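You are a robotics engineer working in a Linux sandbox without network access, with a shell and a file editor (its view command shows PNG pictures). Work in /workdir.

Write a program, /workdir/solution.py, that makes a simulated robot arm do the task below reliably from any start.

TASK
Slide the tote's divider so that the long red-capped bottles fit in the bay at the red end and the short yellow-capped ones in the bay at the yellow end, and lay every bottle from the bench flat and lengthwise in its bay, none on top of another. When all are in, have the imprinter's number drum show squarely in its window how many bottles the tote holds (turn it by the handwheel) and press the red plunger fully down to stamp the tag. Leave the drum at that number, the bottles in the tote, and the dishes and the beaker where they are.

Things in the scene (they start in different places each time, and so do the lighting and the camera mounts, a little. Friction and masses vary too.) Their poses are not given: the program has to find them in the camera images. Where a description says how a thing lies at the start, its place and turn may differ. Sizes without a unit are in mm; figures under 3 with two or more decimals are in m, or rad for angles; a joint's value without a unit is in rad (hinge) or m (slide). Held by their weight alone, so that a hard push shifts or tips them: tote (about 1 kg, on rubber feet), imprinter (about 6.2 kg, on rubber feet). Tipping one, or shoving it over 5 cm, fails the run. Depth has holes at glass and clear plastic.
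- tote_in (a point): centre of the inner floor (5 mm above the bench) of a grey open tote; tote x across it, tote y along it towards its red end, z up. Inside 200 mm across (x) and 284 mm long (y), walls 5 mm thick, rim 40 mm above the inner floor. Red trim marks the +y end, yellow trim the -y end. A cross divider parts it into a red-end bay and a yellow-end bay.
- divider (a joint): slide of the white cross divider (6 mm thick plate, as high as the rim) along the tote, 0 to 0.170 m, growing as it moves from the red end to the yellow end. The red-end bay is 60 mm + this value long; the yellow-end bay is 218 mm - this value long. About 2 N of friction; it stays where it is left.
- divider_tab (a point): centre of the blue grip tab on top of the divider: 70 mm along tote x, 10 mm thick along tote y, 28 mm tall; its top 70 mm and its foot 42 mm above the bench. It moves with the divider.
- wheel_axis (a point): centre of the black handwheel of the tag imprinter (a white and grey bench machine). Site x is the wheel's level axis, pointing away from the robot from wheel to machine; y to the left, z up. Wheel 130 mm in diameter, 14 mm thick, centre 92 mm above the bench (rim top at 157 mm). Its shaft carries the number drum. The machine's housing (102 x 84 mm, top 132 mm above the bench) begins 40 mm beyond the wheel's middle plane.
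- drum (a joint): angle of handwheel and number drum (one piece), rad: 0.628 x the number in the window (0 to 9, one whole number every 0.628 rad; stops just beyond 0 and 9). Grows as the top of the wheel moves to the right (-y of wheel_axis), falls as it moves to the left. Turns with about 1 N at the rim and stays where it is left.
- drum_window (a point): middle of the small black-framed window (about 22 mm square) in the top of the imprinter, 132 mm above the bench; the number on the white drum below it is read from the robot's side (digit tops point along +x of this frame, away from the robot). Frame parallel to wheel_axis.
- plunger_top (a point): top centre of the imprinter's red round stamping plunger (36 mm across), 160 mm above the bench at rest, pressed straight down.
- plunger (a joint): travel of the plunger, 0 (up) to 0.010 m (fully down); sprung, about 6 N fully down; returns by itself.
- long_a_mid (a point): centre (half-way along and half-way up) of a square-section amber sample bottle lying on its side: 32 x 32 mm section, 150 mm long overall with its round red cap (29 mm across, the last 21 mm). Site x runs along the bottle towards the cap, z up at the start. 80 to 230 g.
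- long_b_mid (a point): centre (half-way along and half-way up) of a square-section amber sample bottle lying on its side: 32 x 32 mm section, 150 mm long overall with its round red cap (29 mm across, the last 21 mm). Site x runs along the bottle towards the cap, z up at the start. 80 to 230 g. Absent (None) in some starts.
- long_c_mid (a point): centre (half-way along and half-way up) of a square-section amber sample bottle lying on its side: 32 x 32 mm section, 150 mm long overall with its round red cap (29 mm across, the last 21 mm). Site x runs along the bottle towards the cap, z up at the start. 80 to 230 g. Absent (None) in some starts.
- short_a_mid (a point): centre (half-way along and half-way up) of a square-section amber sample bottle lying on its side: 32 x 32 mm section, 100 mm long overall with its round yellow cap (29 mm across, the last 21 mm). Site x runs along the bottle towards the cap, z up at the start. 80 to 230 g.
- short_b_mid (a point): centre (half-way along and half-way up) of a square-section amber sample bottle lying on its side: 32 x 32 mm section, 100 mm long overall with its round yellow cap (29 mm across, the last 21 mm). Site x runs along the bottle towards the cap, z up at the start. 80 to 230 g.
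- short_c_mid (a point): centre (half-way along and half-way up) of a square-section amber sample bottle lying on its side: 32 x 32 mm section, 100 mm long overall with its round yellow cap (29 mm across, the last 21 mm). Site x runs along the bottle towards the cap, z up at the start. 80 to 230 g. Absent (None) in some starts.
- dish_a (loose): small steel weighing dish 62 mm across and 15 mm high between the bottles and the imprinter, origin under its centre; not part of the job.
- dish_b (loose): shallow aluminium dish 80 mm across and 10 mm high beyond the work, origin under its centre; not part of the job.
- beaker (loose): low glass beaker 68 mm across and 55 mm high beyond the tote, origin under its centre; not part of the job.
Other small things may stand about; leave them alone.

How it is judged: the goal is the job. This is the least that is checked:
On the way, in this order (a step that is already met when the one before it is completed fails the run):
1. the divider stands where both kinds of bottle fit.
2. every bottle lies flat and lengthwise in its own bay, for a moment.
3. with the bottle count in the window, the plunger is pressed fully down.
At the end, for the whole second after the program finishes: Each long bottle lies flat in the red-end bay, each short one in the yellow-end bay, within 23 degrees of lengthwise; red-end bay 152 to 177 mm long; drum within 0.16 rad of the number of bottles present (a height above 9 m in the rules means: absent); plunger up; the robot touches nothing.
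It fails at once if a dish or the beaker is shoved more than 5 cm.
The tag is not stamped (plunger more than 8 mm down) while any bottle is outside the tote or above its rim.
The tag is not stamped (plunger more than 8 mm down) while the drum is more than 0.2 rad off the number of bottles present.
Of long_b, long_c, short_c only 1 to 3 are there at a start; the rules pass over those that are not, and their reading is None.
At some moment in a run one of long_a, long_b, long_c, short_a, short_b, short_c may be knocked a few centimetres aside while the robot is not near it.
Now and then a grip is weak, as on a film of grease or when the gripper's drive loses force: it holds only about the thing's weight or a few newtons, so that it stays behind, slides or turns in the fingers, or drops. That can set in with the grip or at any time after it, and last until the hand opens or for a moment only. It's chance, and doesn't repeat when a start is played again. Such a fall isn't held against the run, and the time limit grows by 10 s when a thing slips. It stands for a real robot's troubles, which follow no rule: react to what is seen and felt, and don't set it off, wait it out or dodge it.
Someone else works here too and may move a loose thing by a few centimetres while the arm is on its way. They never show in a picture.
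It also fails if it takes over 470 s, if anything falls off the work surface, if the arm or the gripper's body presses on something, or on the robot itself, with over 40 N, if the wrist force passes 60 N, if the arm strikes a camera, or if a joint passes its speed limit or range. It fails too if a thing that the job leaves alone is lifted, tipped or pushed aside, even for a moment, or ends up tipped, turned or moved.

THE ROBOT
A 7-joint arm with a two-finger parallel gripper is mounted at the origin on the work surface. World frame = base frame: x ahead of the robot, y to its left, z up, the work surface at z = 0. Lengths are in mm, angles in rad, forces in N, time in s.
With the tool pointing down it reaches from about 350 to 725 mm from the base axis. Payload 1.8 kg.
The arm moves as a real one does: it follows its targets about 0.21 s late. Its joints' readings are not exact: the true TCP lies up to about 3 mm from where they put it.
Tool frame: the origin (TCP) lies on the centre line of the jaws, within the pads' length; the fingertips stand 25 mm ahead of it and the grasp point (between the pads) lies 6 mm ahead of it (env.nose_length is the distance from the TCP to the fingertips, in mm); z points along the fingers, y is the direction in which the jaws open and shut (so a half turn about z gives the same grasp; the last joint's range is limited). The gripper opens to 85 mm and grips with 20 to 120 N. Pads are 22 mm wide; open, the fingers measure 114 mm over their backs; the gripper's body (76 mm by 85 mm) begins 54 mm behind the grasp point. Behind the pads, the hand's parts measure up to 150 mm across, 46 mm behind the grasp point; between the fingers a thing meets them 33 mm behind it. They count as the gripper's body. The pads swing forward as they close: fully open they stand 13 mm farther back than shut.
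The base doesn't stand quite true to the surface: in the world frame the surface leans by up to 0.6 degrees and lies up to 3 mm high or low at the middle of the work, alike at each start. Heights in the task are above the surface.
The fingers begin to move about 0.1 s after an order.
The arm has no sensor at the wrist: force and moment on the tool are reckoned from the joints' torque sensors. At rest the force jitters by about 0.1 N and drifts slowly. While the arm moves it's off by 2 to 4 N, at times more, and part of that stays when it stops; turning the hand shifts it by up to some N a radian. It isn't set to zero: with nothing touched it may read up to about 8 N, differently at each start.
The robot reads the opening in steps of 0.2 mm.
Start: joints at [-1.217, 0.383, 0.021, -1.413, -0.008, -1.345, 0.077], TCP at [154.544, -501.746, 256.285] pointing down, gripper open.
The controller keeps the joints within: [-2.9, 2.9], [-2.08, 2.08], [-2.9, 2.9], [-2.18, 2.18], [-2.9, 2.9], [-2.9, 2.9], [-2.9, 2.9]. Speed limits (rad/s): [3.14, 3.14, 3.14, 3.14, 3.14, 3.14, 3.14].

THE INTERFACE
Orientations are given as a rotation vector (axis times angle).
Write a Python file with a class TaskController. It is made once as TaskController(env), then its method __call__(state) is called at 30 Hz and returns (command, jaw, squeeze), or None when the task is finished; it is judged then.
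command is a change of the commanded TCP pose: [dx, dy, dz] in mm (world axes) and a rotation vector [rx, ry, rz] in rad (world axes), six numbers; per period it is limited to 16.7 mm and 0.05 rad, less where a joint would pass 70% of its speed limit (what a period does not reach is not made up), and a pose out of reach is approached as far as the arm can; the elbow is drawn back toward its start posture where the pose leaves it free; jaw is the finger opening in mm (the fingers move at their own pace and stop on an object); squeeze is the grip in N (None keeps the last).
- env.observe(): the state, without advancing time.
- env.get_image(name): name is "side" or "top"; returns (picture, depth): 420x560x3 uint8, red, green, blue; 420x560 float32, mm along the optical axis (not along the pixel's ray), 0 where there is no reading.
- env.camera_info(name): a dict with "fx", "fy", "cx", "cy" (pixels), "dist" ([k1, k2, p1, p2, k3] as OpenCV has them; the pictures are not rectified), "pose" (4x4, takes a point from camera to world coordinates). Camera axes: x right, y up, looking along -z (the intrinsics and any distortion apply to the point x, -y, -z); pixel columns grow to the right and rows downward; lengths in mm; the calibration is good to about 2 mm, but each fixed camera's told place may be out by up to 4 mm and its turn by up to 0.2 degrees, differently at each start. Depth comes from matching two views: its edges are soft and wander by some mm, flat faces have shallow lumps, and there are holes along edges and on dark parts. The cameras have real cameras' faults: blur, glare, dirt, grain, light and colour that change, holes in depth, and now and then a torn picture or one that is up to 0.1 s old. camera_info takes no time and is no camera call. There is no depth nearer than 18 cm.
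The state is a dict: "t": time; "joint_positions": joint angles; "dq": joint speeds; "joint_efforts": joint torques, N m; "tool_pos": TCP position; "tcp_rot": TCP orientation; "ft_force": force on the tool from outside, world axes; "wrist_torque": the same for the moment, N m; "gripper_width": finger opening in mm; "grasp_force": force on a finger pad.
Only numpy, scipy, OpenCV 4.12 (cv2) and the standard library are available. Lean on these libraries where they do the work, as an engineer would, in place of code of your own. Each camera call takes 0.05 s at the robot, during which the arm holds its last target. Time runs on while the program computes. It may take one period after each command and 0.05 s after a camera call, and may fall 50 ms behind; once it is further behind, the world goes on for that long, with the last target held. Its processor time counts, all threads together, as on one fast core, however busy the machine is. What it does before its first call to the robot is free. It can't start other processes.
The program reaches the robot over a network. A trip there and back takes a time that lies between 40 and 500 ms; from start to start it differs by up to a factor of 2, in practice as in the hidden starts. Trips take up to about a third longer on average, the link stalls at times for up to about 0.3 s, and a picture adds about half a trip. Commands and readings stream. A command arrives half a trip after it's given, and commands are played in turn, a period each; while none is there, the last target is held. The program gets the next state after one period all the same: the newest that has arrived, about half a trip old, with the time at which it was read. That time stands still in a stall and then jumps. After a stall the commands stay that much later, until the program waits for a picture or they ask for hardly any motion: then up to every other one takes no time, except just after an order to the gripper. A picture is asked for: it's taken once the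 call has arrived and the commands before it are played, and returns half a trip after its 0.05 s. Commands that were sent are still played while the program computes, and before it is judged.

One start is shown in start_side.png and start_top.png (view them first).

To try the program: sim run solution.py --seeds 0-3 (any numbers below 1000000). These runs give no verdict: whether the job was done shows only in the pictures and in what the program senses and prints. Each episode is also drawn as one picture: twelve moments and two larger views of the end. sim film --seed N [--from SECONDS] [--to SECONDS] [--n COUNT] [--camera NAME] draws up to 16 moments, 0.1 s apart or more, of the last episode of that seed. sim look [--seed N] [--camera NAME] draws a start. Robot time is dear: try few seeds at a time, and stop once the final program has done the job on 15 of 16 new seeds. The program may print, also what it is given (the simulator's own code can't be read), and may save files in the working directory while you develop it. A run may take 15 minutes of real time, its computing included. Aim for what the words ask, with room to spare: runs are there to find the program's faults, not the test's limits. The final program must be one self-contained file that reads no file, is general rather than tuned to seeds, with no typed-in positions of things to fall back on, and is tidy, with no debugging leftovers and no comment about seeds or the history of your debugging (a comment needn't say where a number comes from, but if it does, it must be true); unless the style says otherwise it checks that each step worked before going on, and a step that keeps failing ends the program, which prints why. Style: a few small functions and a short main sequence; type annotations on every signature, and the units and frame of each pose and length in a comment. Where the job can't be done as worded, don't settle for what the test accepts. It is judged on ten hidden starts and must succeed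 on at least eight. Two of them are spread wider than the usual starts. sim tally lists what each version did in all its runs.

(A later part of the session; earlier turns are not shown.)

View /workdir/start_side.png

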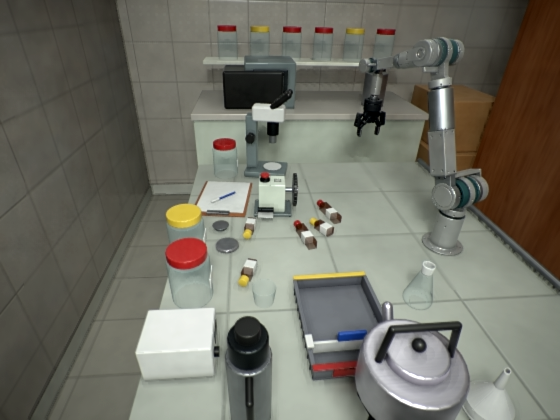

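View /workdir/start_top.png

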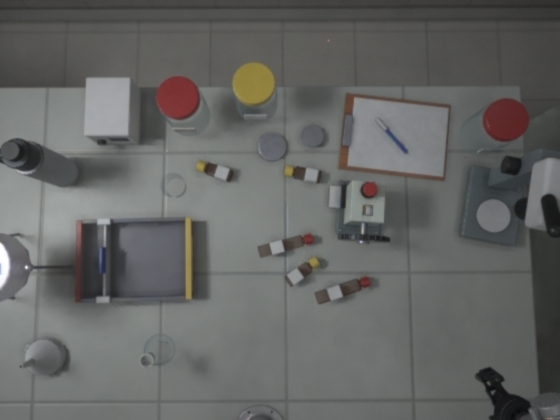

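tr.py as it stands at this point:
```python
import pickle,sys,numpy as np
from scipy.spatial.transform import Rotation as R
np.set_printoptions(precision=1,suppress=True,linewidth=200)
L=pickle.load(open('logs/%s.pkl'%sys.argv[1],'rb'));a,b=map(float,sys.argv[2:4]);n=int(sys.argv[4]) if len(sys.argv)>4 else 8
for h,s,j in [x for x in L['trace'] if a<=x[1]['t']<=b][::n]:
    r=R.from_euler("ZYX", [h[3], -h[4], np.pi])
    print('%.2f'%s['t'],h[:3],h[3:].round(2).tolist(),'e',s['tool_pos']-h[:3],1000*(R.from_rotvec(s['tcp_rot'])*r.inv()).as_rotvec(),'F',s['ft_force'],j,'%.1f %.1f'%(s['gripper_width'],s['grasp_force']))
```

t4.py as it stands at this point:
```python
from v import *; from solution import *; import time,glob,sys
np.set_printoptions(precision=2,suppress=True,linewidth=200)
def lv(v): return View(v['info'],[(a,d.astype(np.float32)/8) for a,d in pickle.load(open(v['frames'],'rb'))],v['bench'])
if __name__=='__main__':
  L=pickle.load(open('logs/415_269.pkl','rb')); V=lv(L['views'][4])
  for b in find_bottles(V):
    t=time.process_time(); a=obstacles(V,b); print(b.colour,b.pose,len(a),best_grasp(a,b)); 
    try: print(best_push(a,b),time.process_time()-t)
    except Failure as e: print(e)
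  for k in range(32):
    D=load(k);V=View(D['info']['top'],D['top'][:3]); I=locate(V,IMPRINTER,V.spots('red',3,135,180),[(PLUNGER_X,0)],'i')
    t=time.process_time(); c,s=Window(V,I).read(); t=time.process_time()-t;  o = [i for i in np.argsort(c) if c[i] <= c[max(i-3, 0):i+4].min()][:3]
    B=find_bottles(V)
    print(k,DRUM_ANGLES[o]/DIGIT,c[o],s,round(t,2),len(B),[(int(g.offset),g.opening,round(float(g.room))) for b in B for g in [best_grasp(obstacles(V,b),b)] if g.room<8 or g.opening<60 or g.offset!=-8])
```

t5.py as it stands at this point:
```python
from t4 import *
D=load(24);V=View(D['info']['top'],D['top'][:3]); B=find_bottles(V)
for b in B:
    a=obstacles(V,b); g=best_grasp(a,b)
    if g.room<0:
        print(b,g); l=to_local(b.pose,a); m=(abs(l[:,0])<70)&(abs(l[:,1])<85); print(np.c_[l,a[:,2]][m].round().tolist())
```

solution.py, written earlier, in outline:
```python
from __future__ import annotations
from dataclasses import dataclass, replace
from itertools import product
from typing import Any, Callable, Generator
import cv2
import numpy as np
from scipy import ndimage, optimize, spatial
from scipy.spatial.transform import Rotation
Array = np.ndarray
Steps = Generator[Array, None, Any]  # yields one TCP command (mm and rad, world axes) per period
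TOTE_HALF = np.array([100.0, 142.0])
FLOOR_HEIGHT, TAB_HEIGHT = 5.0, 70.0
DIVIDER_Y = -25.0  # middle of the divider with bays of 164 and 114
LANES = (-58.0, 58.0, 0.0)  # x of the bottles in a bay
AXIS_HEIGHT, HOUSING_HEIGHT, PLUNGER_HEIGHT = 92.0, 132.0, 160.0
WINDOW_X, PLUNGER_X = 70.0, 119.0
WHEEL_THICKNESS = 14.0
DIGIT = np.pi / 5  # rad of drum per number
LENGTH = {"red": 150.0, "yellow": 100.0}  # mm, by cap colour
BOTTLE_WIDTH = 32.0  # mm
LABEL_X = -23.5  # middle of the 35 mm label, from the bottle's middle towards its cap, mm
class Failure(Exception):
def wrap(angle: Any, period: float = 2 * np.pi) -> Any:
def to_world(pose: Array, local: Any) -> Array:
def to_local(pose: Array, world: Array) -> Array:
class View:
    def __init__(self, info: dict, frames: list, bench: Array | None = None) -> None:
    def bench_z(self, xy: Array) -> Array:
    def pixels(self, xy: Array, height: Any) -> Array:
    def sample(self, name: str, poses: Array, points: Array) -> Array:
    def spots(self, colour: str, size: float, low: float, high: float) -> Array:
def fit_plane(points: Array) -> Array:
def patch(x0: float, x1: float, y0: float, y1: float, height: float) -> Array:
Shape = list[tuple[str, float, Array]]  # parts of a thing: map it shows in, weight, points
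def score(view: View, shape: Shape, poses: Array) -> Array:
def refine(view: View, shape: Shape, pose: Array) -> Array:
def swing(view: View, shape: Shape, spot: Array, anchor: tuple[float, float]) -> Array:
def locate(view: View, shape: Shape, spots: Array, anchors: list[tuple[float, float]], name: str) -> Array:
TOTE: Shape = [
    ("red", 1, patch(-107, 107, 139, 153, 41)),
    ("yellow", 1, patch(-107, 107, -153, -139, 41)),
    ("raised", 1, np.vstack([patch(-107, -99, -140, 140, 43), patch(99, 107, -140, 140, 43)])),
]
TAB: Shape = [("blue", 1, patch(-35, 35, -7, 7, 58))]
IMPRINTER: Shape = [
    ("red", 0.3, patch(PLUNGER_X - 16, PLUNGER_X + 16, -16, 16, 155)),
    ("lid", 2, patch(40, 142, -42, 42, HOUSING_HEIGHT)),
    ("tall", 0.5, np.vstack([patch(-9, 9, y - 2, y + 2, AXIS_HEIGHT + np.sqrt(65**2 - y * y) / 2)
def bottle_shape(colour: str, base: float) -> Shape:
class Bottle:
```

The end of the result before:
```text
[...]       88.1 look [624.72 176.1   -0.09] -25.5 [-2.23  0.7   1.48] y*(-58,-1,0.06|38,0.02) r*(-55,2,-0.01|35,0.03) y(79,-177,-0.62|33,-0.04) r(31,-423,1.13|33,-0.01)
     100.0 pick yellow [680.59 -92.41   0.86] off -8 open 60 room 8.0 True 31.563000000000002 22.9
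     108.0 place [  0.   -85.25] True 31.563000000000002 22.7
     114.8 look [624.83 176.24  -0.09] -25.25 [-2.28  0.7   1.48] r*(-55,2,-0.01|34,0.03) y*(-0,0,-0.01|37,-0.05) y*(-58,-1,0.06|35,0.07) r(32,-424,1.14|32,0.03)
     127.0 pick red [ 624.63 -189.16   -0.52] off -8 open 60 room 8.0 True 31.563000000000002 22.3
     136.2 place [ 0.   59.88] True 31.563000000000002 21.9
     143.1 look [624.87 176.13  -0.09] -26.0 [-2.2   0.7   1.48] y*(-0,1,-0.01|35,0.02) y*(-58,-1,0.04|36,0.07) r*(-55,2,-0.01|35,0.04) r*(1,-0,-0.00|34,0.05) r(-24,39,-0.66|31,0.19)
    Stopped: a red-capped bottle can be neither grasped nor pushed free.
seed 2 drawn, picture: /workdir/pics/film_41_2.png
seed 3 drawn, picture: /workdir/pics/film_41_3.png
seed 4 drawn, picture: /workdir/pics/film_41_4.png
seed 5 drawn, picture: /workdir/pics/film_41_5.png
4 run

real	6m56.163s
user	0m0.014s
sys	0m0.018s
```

```bash
cd /workdir; python3 tr.py 515_341 90.8 93.6 4; echo; python3 tr.py 515_341 110.9 113 4; echo; python3 tr.py 634_136 86.5 89.4 4; echo;  python3 tr.py 415_269 22 31 12
cat > t5.py <<'E'
from t4 import *
import solution
V_=None
def parts(V,b):
    sh=bottle_shape(b.colour,max(b.top-32,0)); return [V.sample(n,b.pose,p).mean() for n,_,p in sh]
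def saddle(V,T):
    V.maps['light']=V.grey/cv2.GaussianBlur(V.grey,(0,0),30)
    ys=np.arange(-100,90,.25); poses = np.c_[to_world(T, np.outer(ys, [0, 1])), np.full(len(ys), T[2])]
    S=[('light',1,np.vstack([patch(-108,-99,-14,14,47),patch(99,108,-14,14,47)]))]
    return ys[score(V,S,poses).argmax()]
P=[];d=[]
for k in range(32):
    D=load(k);V=View(D['info']['top'],D['top'][:3]); P+=[parts(V,b) for b in find_bottles(V)]
    T=pickle.load(open('res.pkl','rb'))[k][0]; d.append(saddle(V,T)-find_tab(V,T))
print(np.min(P,0),np.mean(P,0),np.max(P,0),np.array(d))
for f in glob.glob('logs/[0-9]*.pkl'):
    L=pickle.load(open(f,'rb')); T=np.array(L['events'][0][1][1]); P=[]; o=[]
    for v in L['views']:
        if isinstance(v,dict):
            V=lv(v); P+=[parts(V,b) for b in find_bottles(V)]; T=refine(V,TOTE,T); o.append((find_tab(V,T),saddle(V,T)))
    print(f,np.min(P,0),np.sort(np.array(P)[:,1])[:4],np.sort(np.array(P)[:,3])[:4],np.max(P,0)); print(np.array(o).T)
E
OMP_NUM_THREADS=1 python3 t5.py
```

```text
90.83 [558.9  94.4  35.5] [-0.08, 0.0] e [ 0.  -0.   0.3] [-0.2  0.  -0. ] F [ 1.1  0.3 -0.6] 0.0 59.9 0.0
90.93 [558.9  94.4  35.5] [-0.08, 0.0] e [ 0.  -0.   0.1] [-0.2 -0.  -0. ] F [ 1.2  0.4 -0.8] 0.0 59.9 0.0
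91.08 [558.9  94.4  35.5] [-0.08, 0.0] e [ 0.  -0.   0.1] [-0.2 -0.  -0. ] F [ 1.   0.3 -0.7] 0.0 59.9 0.0
91.20 [558.9  94.4  35.5] [-0.08, 0.0] e [ 0. -0.  0.] [-0.2 -0.  -0.1] F [ 1.1  0.4 -0.5] 0.0 59.5 0.0
91.34 [558.9  94.4  35.5] [-0.08, 0.0] e [ 0. -0.  0.] [-0.2 -0.  -0. ] F [ 1.1  0.4 -0.8] 0.0 39.3 0.0
91.43 [558.9  94.4  35.5] [-0.08, 0.0] e [0.8 0.3 0.1] [-0.8 -2.6  3. ] F [ 2.1 -0.3  2.5] 0.0 31.6 22.2
91.61 [558.9  94.4  37.6] [-0.08, 0.0] e [ 0.5  0.2 -2. ] [ 0.1 -1.7  2.6] F [1.9 0.2 0.8] 0.0 31.6 21.7
91.76 [558.9  94.4  52. ] [-0.08, 0.0] e [  0.5   0.2 -16.6] [ 0.5 -1.6  1.7] F [ 1.8  0.  -0.3] 0.0 31.9 7.9
91.89 [558.9  94.4  74.6] [-0.08, 0.0] e [  0.5   0.2 -39.2] [ 0.5 -1.6  1.3] F [ 1.9  0.2 -0.3] 0.0 31.9 7.7
91.98 [558.9  94.4  98.9] [-0.08, 0.0] e [  0.5   0.2 -63.4] [ 0.4 -1.6  1.3] F [ 1.9  0.3 -0.2] 0.0 31.9 7.7
92.08 [558.9  94.4 118.2] [-0.08, 0.0] e [  0.5   0.2 -82.7] [ 0.4 -1.5  1.3] F [ 1.9  0.2 -0.2] 0.0 31.9 7.8
92.29 [558.9  94.4 126.1] [-0.08, 0.0] e [ -4.3  -0.9 -81.5] [-2.1 12.9 -0.4] F [ 1.1 -1.6 -1.8] 0.0 31.9 5.6
92.39 [559.5  97.8 126.1] [-0.11, 0.0] e [ -3.6  -4.4 -66.5] [-2.7  9.7 27. ] F [-0.4 -1.9 -0.8] 0.0 28.9 0.0
92.56 [561.2 107.2 126.1] [-0.18, 0.0] e [ -3.7 -13.4 -38.5] [-1.3  5.  99.9] F [-0.8 -0.8  0.3] 0.0 2.1 0.0
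92.69 [563.8 121.5 126.1] [-0.29, 0.0] e [ -6.  -27.7 -18.7] [ -1.2   3.9 210.3] F [-1.1 -1.7 -0.6] 0.0 0.0 0.0
92.83 [567.  139.2 126.1] [-0.43, 0.0] e [ -8.6 -45.2  -6.8] [ -0.5   2.1 345.2] F [-0.7 -0.3  0. ] 0.0 0.0 0.0
92.92 [570.6 159.3 126.1] [-0.59, 0.0] e [-11.9 -64.8  -3.1] [ -2.6   3.7 487.7] F [ 0.  -1.6  0.5] 0.0 0.0 0.0
93.09 [574.4 180.5 126.1] [-0.75, 0.0] e [-13.8 -76.2   1.5] [ -0.1  -1.5 585.2] F [-0.9 -1.9 -0.9] 0.0 0.0 0.0
93.19 [578.2 201.5 126.1] [-0.91, 0.0] e [-15.9 -88.7   2.5] [  0.   -2.4 680.1] F [-1.2 -2.8 -1.2] 0.0 0.0 0.0
93.30 [581.7 221.1 126.1] [-1.07, 0.0] e [-17.3 -96.1   2.7] [  0.7  -2.5 738.5] F [-0.3 -1.5 -1.3] 0.0 0.0 0.0
93.46 [584.7 238.1 126.1] [-1.2, 0.0] e [-16.5 -91.8   2.7] [  1.5  -2.3 703. ] F [-0.7 -2.  -1.1] 0.0 0.0 0.0

110.91 [555.1  90.6  35.5] [-0.06, 0.0] e [ 0.  -0.   0.1] [-0.1 -0.  -0.1] F [ 0.4 -1.2 -1. ] 0.0 59.9 0.0
111.05 [555.1  90.6  35.5] [-0.06, 0.0] e [ 0. -0.  0.] [-0.1 -0.  -0.1] F [ 0.4 -1.2 -1.1] 0.0 59.9 0.0
111.17 [555.1  90.6  35.5] [-0.06, 0.0] e [ 0.  -0.1  0. ] [-0.3 -0.1  0.1] F [ 0.5 -1.4 -1.1] 0.0 54.2 0.0
111.31 [555.1  90.6  35.5] [-0.06, 0.0] e [-0.   0.4  0. ] [ 1.1 -0.1 -2.8] F [ 0.4 -0.7 -0.9] 0.0 33.1 0.0
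111.42 [555.1  90.6  35.5] [-0.06, 0.0] e [0.4 0.3 0.1] [-0.2 -1.5  1. ] F [ 0.6 -0.3  4.8] 0.0 31.6 24.7
111.54 [555.1  90.6  37.6] [-0.06, 0.0] e [ 0.4  0.1 -2. ] [-0.2 -1.4  0. ] F [ 1.  -1.6 -0.9] 0.0 31.6 23.7
111.69 [555.1  90.6  52.1] [-0.06, 0.0] e [  0.4   0.1 -16.5] [-0.2 -1.3 -0.1] F [ 0.7 -1.7 -1.6] 0.0 31.9 6.3
111.85 [555.1  90.6  74.6] [-0.06, 0.0] e [  0.4   0.1 -39.1] [-0.1 -1.4 -0.1] F [ 0.7 -1.6 -1.7] 0.0 31.9 6.2
111.94 [555.1  90.6  98.9] [-0.06, 0.0] e [  0.4   0.1 -63.3] [-0.2 -1.3 -0.1] F [ 0.7 -1.7 -1.7] 0.0 31.9 6.2
112.07 [555.1  90.6 118.2] [-0.06, 0.0] e [  0.4   0.1 -82.6] [-0.1 -1.3 -0.1] F [ 0.6 -1.5 -1.8] 0.0 31.9 6.2
112.22 [555.1  90.6 126.1] [-0.06, 0.0] e [ -4.   -0.8 -83.8] [-2.5 12.  -1. ] F [ 0.  -1.9 -3.1] 0.0 31.9 4.9
112.38 [555.8  93.9 126.1] [-0.09, 0.0] e [ -2.1  -4.2 -69.7] [-1.9  4.6 25.1] F [ 0.6 -1.9 -1.8] 0.0 31.4 5.6
112.51 [557.6 103.2 126.1] [-0.16, 0.0] e [ -3.3 -12.8 -55.4] [-0.5  3.2 96.7] F [ 1.  -0.6 -1.5] 0.0 11.9 0.0
112.60 [560.4 117.2 126.1] [-0.27, 0.0] e [ -5.5 -26.8 -41.3] [ -0.5   1.5 204.9] F [ 1.4 -0.8 -2.2] 0.0 0.2 0.0
112.78 [563.8 134.8 126.1] [-0.4, 0.0] e [ -8.6 -44.3 -15.1] [ -0.1  -0.3 340.4] F [ 0.8 -1.  -1.3] 0.0 0.0 0.0
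112.91 [567.8 154.8 126.1] [-0.56, 0.0] e [-12.5 -64.1  -5.4] [  0.2  -0.5 491.6] F [ 0.8 -0.7 -2.2] 0.0 0.0 0.0

86.53 [ 563.6 -291.4   38.4] [1.7, 0.0] e [0.1 0.2 0.1] [ 0.2 -0.1  0.1] F [-2.7  0.9 -3.3] 0.0 59.9 0.0
86.66 [ 563.6 -291.4   38.4] [1.7, 0.0] e [0.1 0.2 0. ] [ 0.  -0.1  0.2] F [-2.8  1.1 -3.4] 0.0 59.9 0.0
86.82 [ 563.6 -291.4   38.4] [1.7, 0.0] e [-0.  0.  0.] [-0.1  0.1 -0. ] F [-2.4  1.2 -3.4] 0.0 59.9 0.0
86.94 [ 563.6 -291.4   38.4] [1.7, 0.0] e [-0. -0.  0.] [-0.3  0.1  0. ] F [-2.4  1.1 -3.3] 0.0 59.9 0.0
87.11 [ 563.6 -291.4   38.4] [1.7, 0.0] e [-0. -0.  0.] [-0.2  0.1  0. ] F [-2.3  1.3 -3.2] 0.0 44.4 0.0
87.22 [ 563.6 -291.4   38.4] [1.7, 0.0] e [ 0.1 -0.2  0.3] [-1.4 -0.4 -0.6] F [-1.9  0.5 -5.1] 0.0 31.6 24.1
87.30 [ 563.6 -291.4   38.4] [1.7, 0.0] e [-0.1 -0.2  0.2] [-0.6  0.2 -0.7] F [-1.5  0.8 -2.9] 0.0 31.6 24.3
87.51 [ 563.6 -291.4   40.7] [1.7, 0.0] e [-0.2 -0.2 -2.2] [-0.7  0.5 -0.8] F [-1.9  1.  -3.3] 0.0 31.9 4.1
87.60 [ 563.6 -291.4   55.9] [1.7, 0.0] e [ -0.2  -0.2 -17.4] [-0.7  0.5 -0.7] F [-1.9  0.9 -3.5] 0.0 31.9 3.4
87.76 [ 563.6 -291.4   79.3] [1.7, 0.0] e [ -0.2  -0.2 -40.8] [-0.8  0.6 -0.6] F [-2.1  0.8 -3.5] 0.0 31.9 3.4
87.90 [ 563.6 -291.4  103.7] [1.7, 0.0] e [ -0.2  -0.2 -65.2] [-0.7  0.6 -0.6] F [-2.   0.9 -3.4] 0.0 31.9 3.4
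88.01 [ 563.6 -291.4  121.6] [1.7, 0.0] e [ -0.2  -0.2 -83.1] [-0.7  0.6 -0.6] F [-2.   0.9 -3.3] 0.0 31.9 3.4
88.18 [ 563.7 -290.9  126.5] [1.7, 0.0] e [ -1.1  -0.4 -87.9] [ 0.3  3.4 -0.2] F [-0.6  0.5 -4.4] 0.0 31.9 3.3
88.29 [ 565.6 -279.4  126.5] [1.69, 0.0] e [ -5.7 -10.2 -81.4] [ 5.4 12.   5.6] F [-2.   0.3 -5. ] 0.0 31.9 2.7
88.46 [ 569.6 -254.6  126.5] [1.68, 0.0] e [ -8.1 -37.  -54.2] [-0.3  7.8 21.6] F [-1.5  1.1 -1.8] 0.0 21.4 0.0
88.58 [ 575.3 -219.1  126.5] [1.65, 0.0] e [-13.  -72.4 -35.6] [-0.6  5.2 43.3] F [-0.8  0.2 -3.2] 0.0 2.6 0.0
88.67 [ 582.4 -175.2  126.5] [1.63, 0.0] e [ -19.9 -116.5  -22.1] [-1.1  4.7 70.1] F [-0.7  2.1 -1.4] 0.0 0.0 0.0
88.83 [ 590.4 -125.4  126.5] [1.6, 0.0] e [ -27.3 -165.8   -6.3] [ -1.2   1.8 100.7] F [-1.6  1.7 -1.1] 0.0 0.0 0.0
88.94 [599.  -72.2 126.5] [1.56, 0.0] e [ -35.8 -216.3   -2.1] [ -2.7   3.2 127.1] F [-4.6  0.5 -1. ] 0.0 0.0 0.0
89.06 [607.7 -18.1 126.5] [1.53, 0.0] e [ -39.  -256.6    0.6] [ -2.6  -5.9 151.8] F [-2.8  1.1 -0.7] 0.0 0.0 0.0
89.26 [616.2  34.5 126.5] [1.5, 0.0] e [ -40.5 -265.8    1.1] [ -0.5  -3.6 157.7] F [-3.3  1.1 -2.2] 0.0 0.0 0.0
89.36 [624.1  83.1 126.5] [1.47, 0.0] e [ -43.  -284.8    1.2] [  0.3  -4.  168.3] F [-1.4  0.7 -1.8] 0.0 0.0 0.0

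22.02 [414.1 315.7  76.1] [0.04, 0.0] e [-0.  -0.   2.4] [-0.1  0.1 -0.1] F [0.5 0.5 2. ] 40.0 40.1 0.0
22.51 [414.1 315.7  76.1] [0.04, 0.0] e [ 0.  -0.   0.2] [-0.1  0.  -0. ] F [0.2 0.7 2.4] 0.0 40.1 0.0
22.92 [414.1 315.7  76.1] [0.04, 0.0] e [ 0. -0.  0.] [-0.1  0.  -0.1] F [0.2 0.7 2.4] 0.0 40.1 0.0
23.32 [414.1 315.7  76.1] [0.04, 0.0] e [-0.1  2.1 -0. ] [ 3.4 -2.7  6.8] F [0.9 2.3 2.9] 0.0 9.4 23.5
23.73 [414.7 298.5  76.3] [0.04, 0.0] e [-0.7 18.4 -0.2] [ 0.6 -2.1  5.4] F [ 2.9  3.8 -0.4] 0.0 9.4 22.9
24.07 [416.  265.1  76.7] [0.04, 0.0] e [-1.8 50.  -0.6] [-0.2  0.   1.9] F [1.2 4.  4.8] 0.0 9.4 23.6
24.52 [416.8 243.3  77. ] [0.04, 0.0] e [-1.5 48.7 -0.7] [-1.2  1.   2. ] F [0.1 3.8 7.4] 0.0 9.4 24.1
24.91 [416.9 242.7  77. ] [0.04, 0.0] e [-0.2 20.1 -0.4] [-1.8  0.7  1.9] F [-0.5  3.6  5.7] 0.0 9.4 24.0
25.29 [416.9 242.7  77. ] [0.04, 0.0] e [ 0.7  1.9 -0.3] [-2.6  0.4  1.7] F [0.5 4.9 6.1] 0.0 9.4 23.9
25.73 [416.9 242.7  77. ] [0.04, 0.0] e [ 0.8  0.  -0.3] [-2.6  0.3  1.9] F [0.3 4.2 6.1] 0.0 9.4 23.9
26.12 [416.  244.8  77. ] [0.04, 0.0] e [ 1.7 -2.1 -0.3] [-2.6  0.3  1.8] F [0.3 4.3 6. ] 0.0 9.4 23.9
26.52 [416.  244.8  77. ] [0.04, 0.0] e [ 1.7 -2.2 -0.3] [-2.5  0.4  1.8] F [0.2 4.3 6. ] 0.0 9.4 23.9
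26.92 [416.  244.8  77. ] [0.04, 0.0] e [ 1.7 -2.1 -0.2] [-3.8 -0.3  1.2] F [0.6 3.4 5.2] 0.0 9.4 23.8
27.31 [416.  244.8  77. ] [0.04, 0.0] e [ 1.7 -2.1 -0.2] [-3.8 -0.4  0.9] F [0.8 3.5 4.7] 0.0 9.4 23.8
27.68 [415.1 246.9  77. ] [0.04, 0.0] e [ 2.6 -4.2 -0.2] [-4.4 -1.1  1.2] F [1.  2.9 5. ] 0.0 9.4 23.8
28.11 [415.1 246.9  77. ] [0.04, 0.0] e [ 2.5 -4.2 -0.2] [-5.7 -1.8  1.3] F [1.2 2.3 3.9] 0.0 9.4 23.7
28.48 [415.1 246.9  77. ] [0.04, 0.0] e [ 2.5 -4.1 -0.2] [-7.3 -3.6  0.8] F [3.2 1.  0.5] 0.0 9.4 23.2
28.93 [415.1 246.9  77. ] [0.04, 0.0] e [ 1.1 -3.6 -0.2] [-4.5 -1.  -4.8] F [ 3.2 -0.1 -1.6] 0.0 9.4 23.1
29.28 [416.1 243.3  77. ] [0.04, 0.0] e [-1.   2.3 -0.2] [-1.8  0.1 -2.6] F [ 3.4 -0.4 -1. ] 40 9.4 23.0
29.72 [416.1 243.3  77. ] [0.04, 0.0] e [-1.9  3.3 -0.2] [ 2.8  3.3 -1.7] F [ 3.4 -1.1 -0.5] 40 10.8 0.0
30.11 [416.1 243.3  90. ] [0.04, 0.0] e [ -1.7   1.7 -13.2] [ 3.4  4.8 -1.4] F [0.  0.5 1.8] 40 40.1 0.0
30.52 [412.3 237.1 115.6] [0.04, 0.0] e [  3.9   5.9 -38.4] [ 0.7  0.7 -0.8] F [-0.   0.4  0.7] 40 40.1 0.0
30.89 [367.  164.3 181.5] [0.03, 0.0] e [ 48.6  77.6 -85.9] [-1.4  1.8 11.3] F [-0.7  0.4  1.4] 40 40.1 0.0
[0.16 0.91 0.47 0.84 0.  ] [0.33 0.95 0.6  0.91 0.  ] [0.58 0.98 0.7  0.97 0.05] [ 0.   -1.   -0.25 -0.25 -0.75 -0.5  -0.5  -0.5  -0.25  0.   -0.5  -1.   -0.75  0.25 -0.5  -0.5   1.   -0.75  0.75 -0.25 -1.    0.    0.25  0.25 -0.25 -1.   -0.75 -0.25  0.5  -0.75 -1.    0.5 ]
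logs/624_176.pkl [0.17 0.65 0.41 0.7  0.  ] [0.65 0.93 0.94 0.94] [0.7  0.87 0.88 0.89] [0.41 0.98 0.76 0.96 0.53]
[[ 44.75 -25.5  -25.75 -25.5  -25.25 -26.  ]
 [ 44.25 -25.75 -26.   -26.   -26.   -25.75]]
logs/415_269.pkl [0.21 0.89 0.53 0.89 0.  ] [0.89 0.9  0.9  0.9 ] [0.89 0.89 0.9  0.9 ] [0.42 0.97 0.78 0.97 0.47]
[[ 46.   -26.5  -29.   -29.25 -29.25 -29.25 -26.75 -26.75 -26.5  -26.75 -26.75 -26.5 ]
 [ 45.5  -27.75 -27.75 -27.75 -27.75 -27.75 -28.   -27.75 -28.   -27.75 -27.75 -28.  ]]
logs/515_341.pkl [0.25 0.93 0.55 0.87 0.  ] [0.93 0.94 0.94 0.94] [0.87 0.89 0.9  0.9 ] [0.55 0.96 0.79 0.97 0.05]
[[ 72.5  -24.25 -24.5  -23.75 -23.5  -23.5  -23.5  -23.75 -23.75 -23.25 -23.25 -23.25 -23.5 ]
 [ 72.25 -25.   -25.   -25.25 -24.75 -25.   -25.   -25.25 -25.   -25.   -25.   -25.   -25.  ]]
logs/393_232.pkl [0.28 0.91 0.53 0.86 0.  ] [0.91 0.91 0.91 0.92] [0.86 0.86 0.87 0.87] [0.5  0.97 0.8  0.96 0.06]
[[ 34.   -13.   -35.25 -28.   -27.25 -27.25 -28.25 -28.25 -28.25 -28.25 -28.25 -28.5  -28.5  -28.5 ]
 [ 33.   -13.5  -36.25 -29.   -28.25 -28.25 -28.   -28.25 -28.25 -28.25 -28.25 -28.5  -28.5  -28.  ]]
logs/634_136.pkl [0.23 0.91 0.53 0.84 0.  ] [0.91 0.91 0.92 0.92] [0.84 0.86 0.86 0.86] [0.46 0.98 0.82 0.98 0.06]
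[[ 56.5  -25.   -25.   -25.   -25.   -25.25 -25.25 -25.25 -25.5  -25.5  -25.25 -25.5  -25.25 -25.5  -25.5  -25.5 ]
 [ 56.   -24.75 -24.75 -24.5  -24.75 -24.75 -24.5  -25.   -25.   -25.   -24.75 -25.   -25.   -25.5  -25.   -25.  ]]
```

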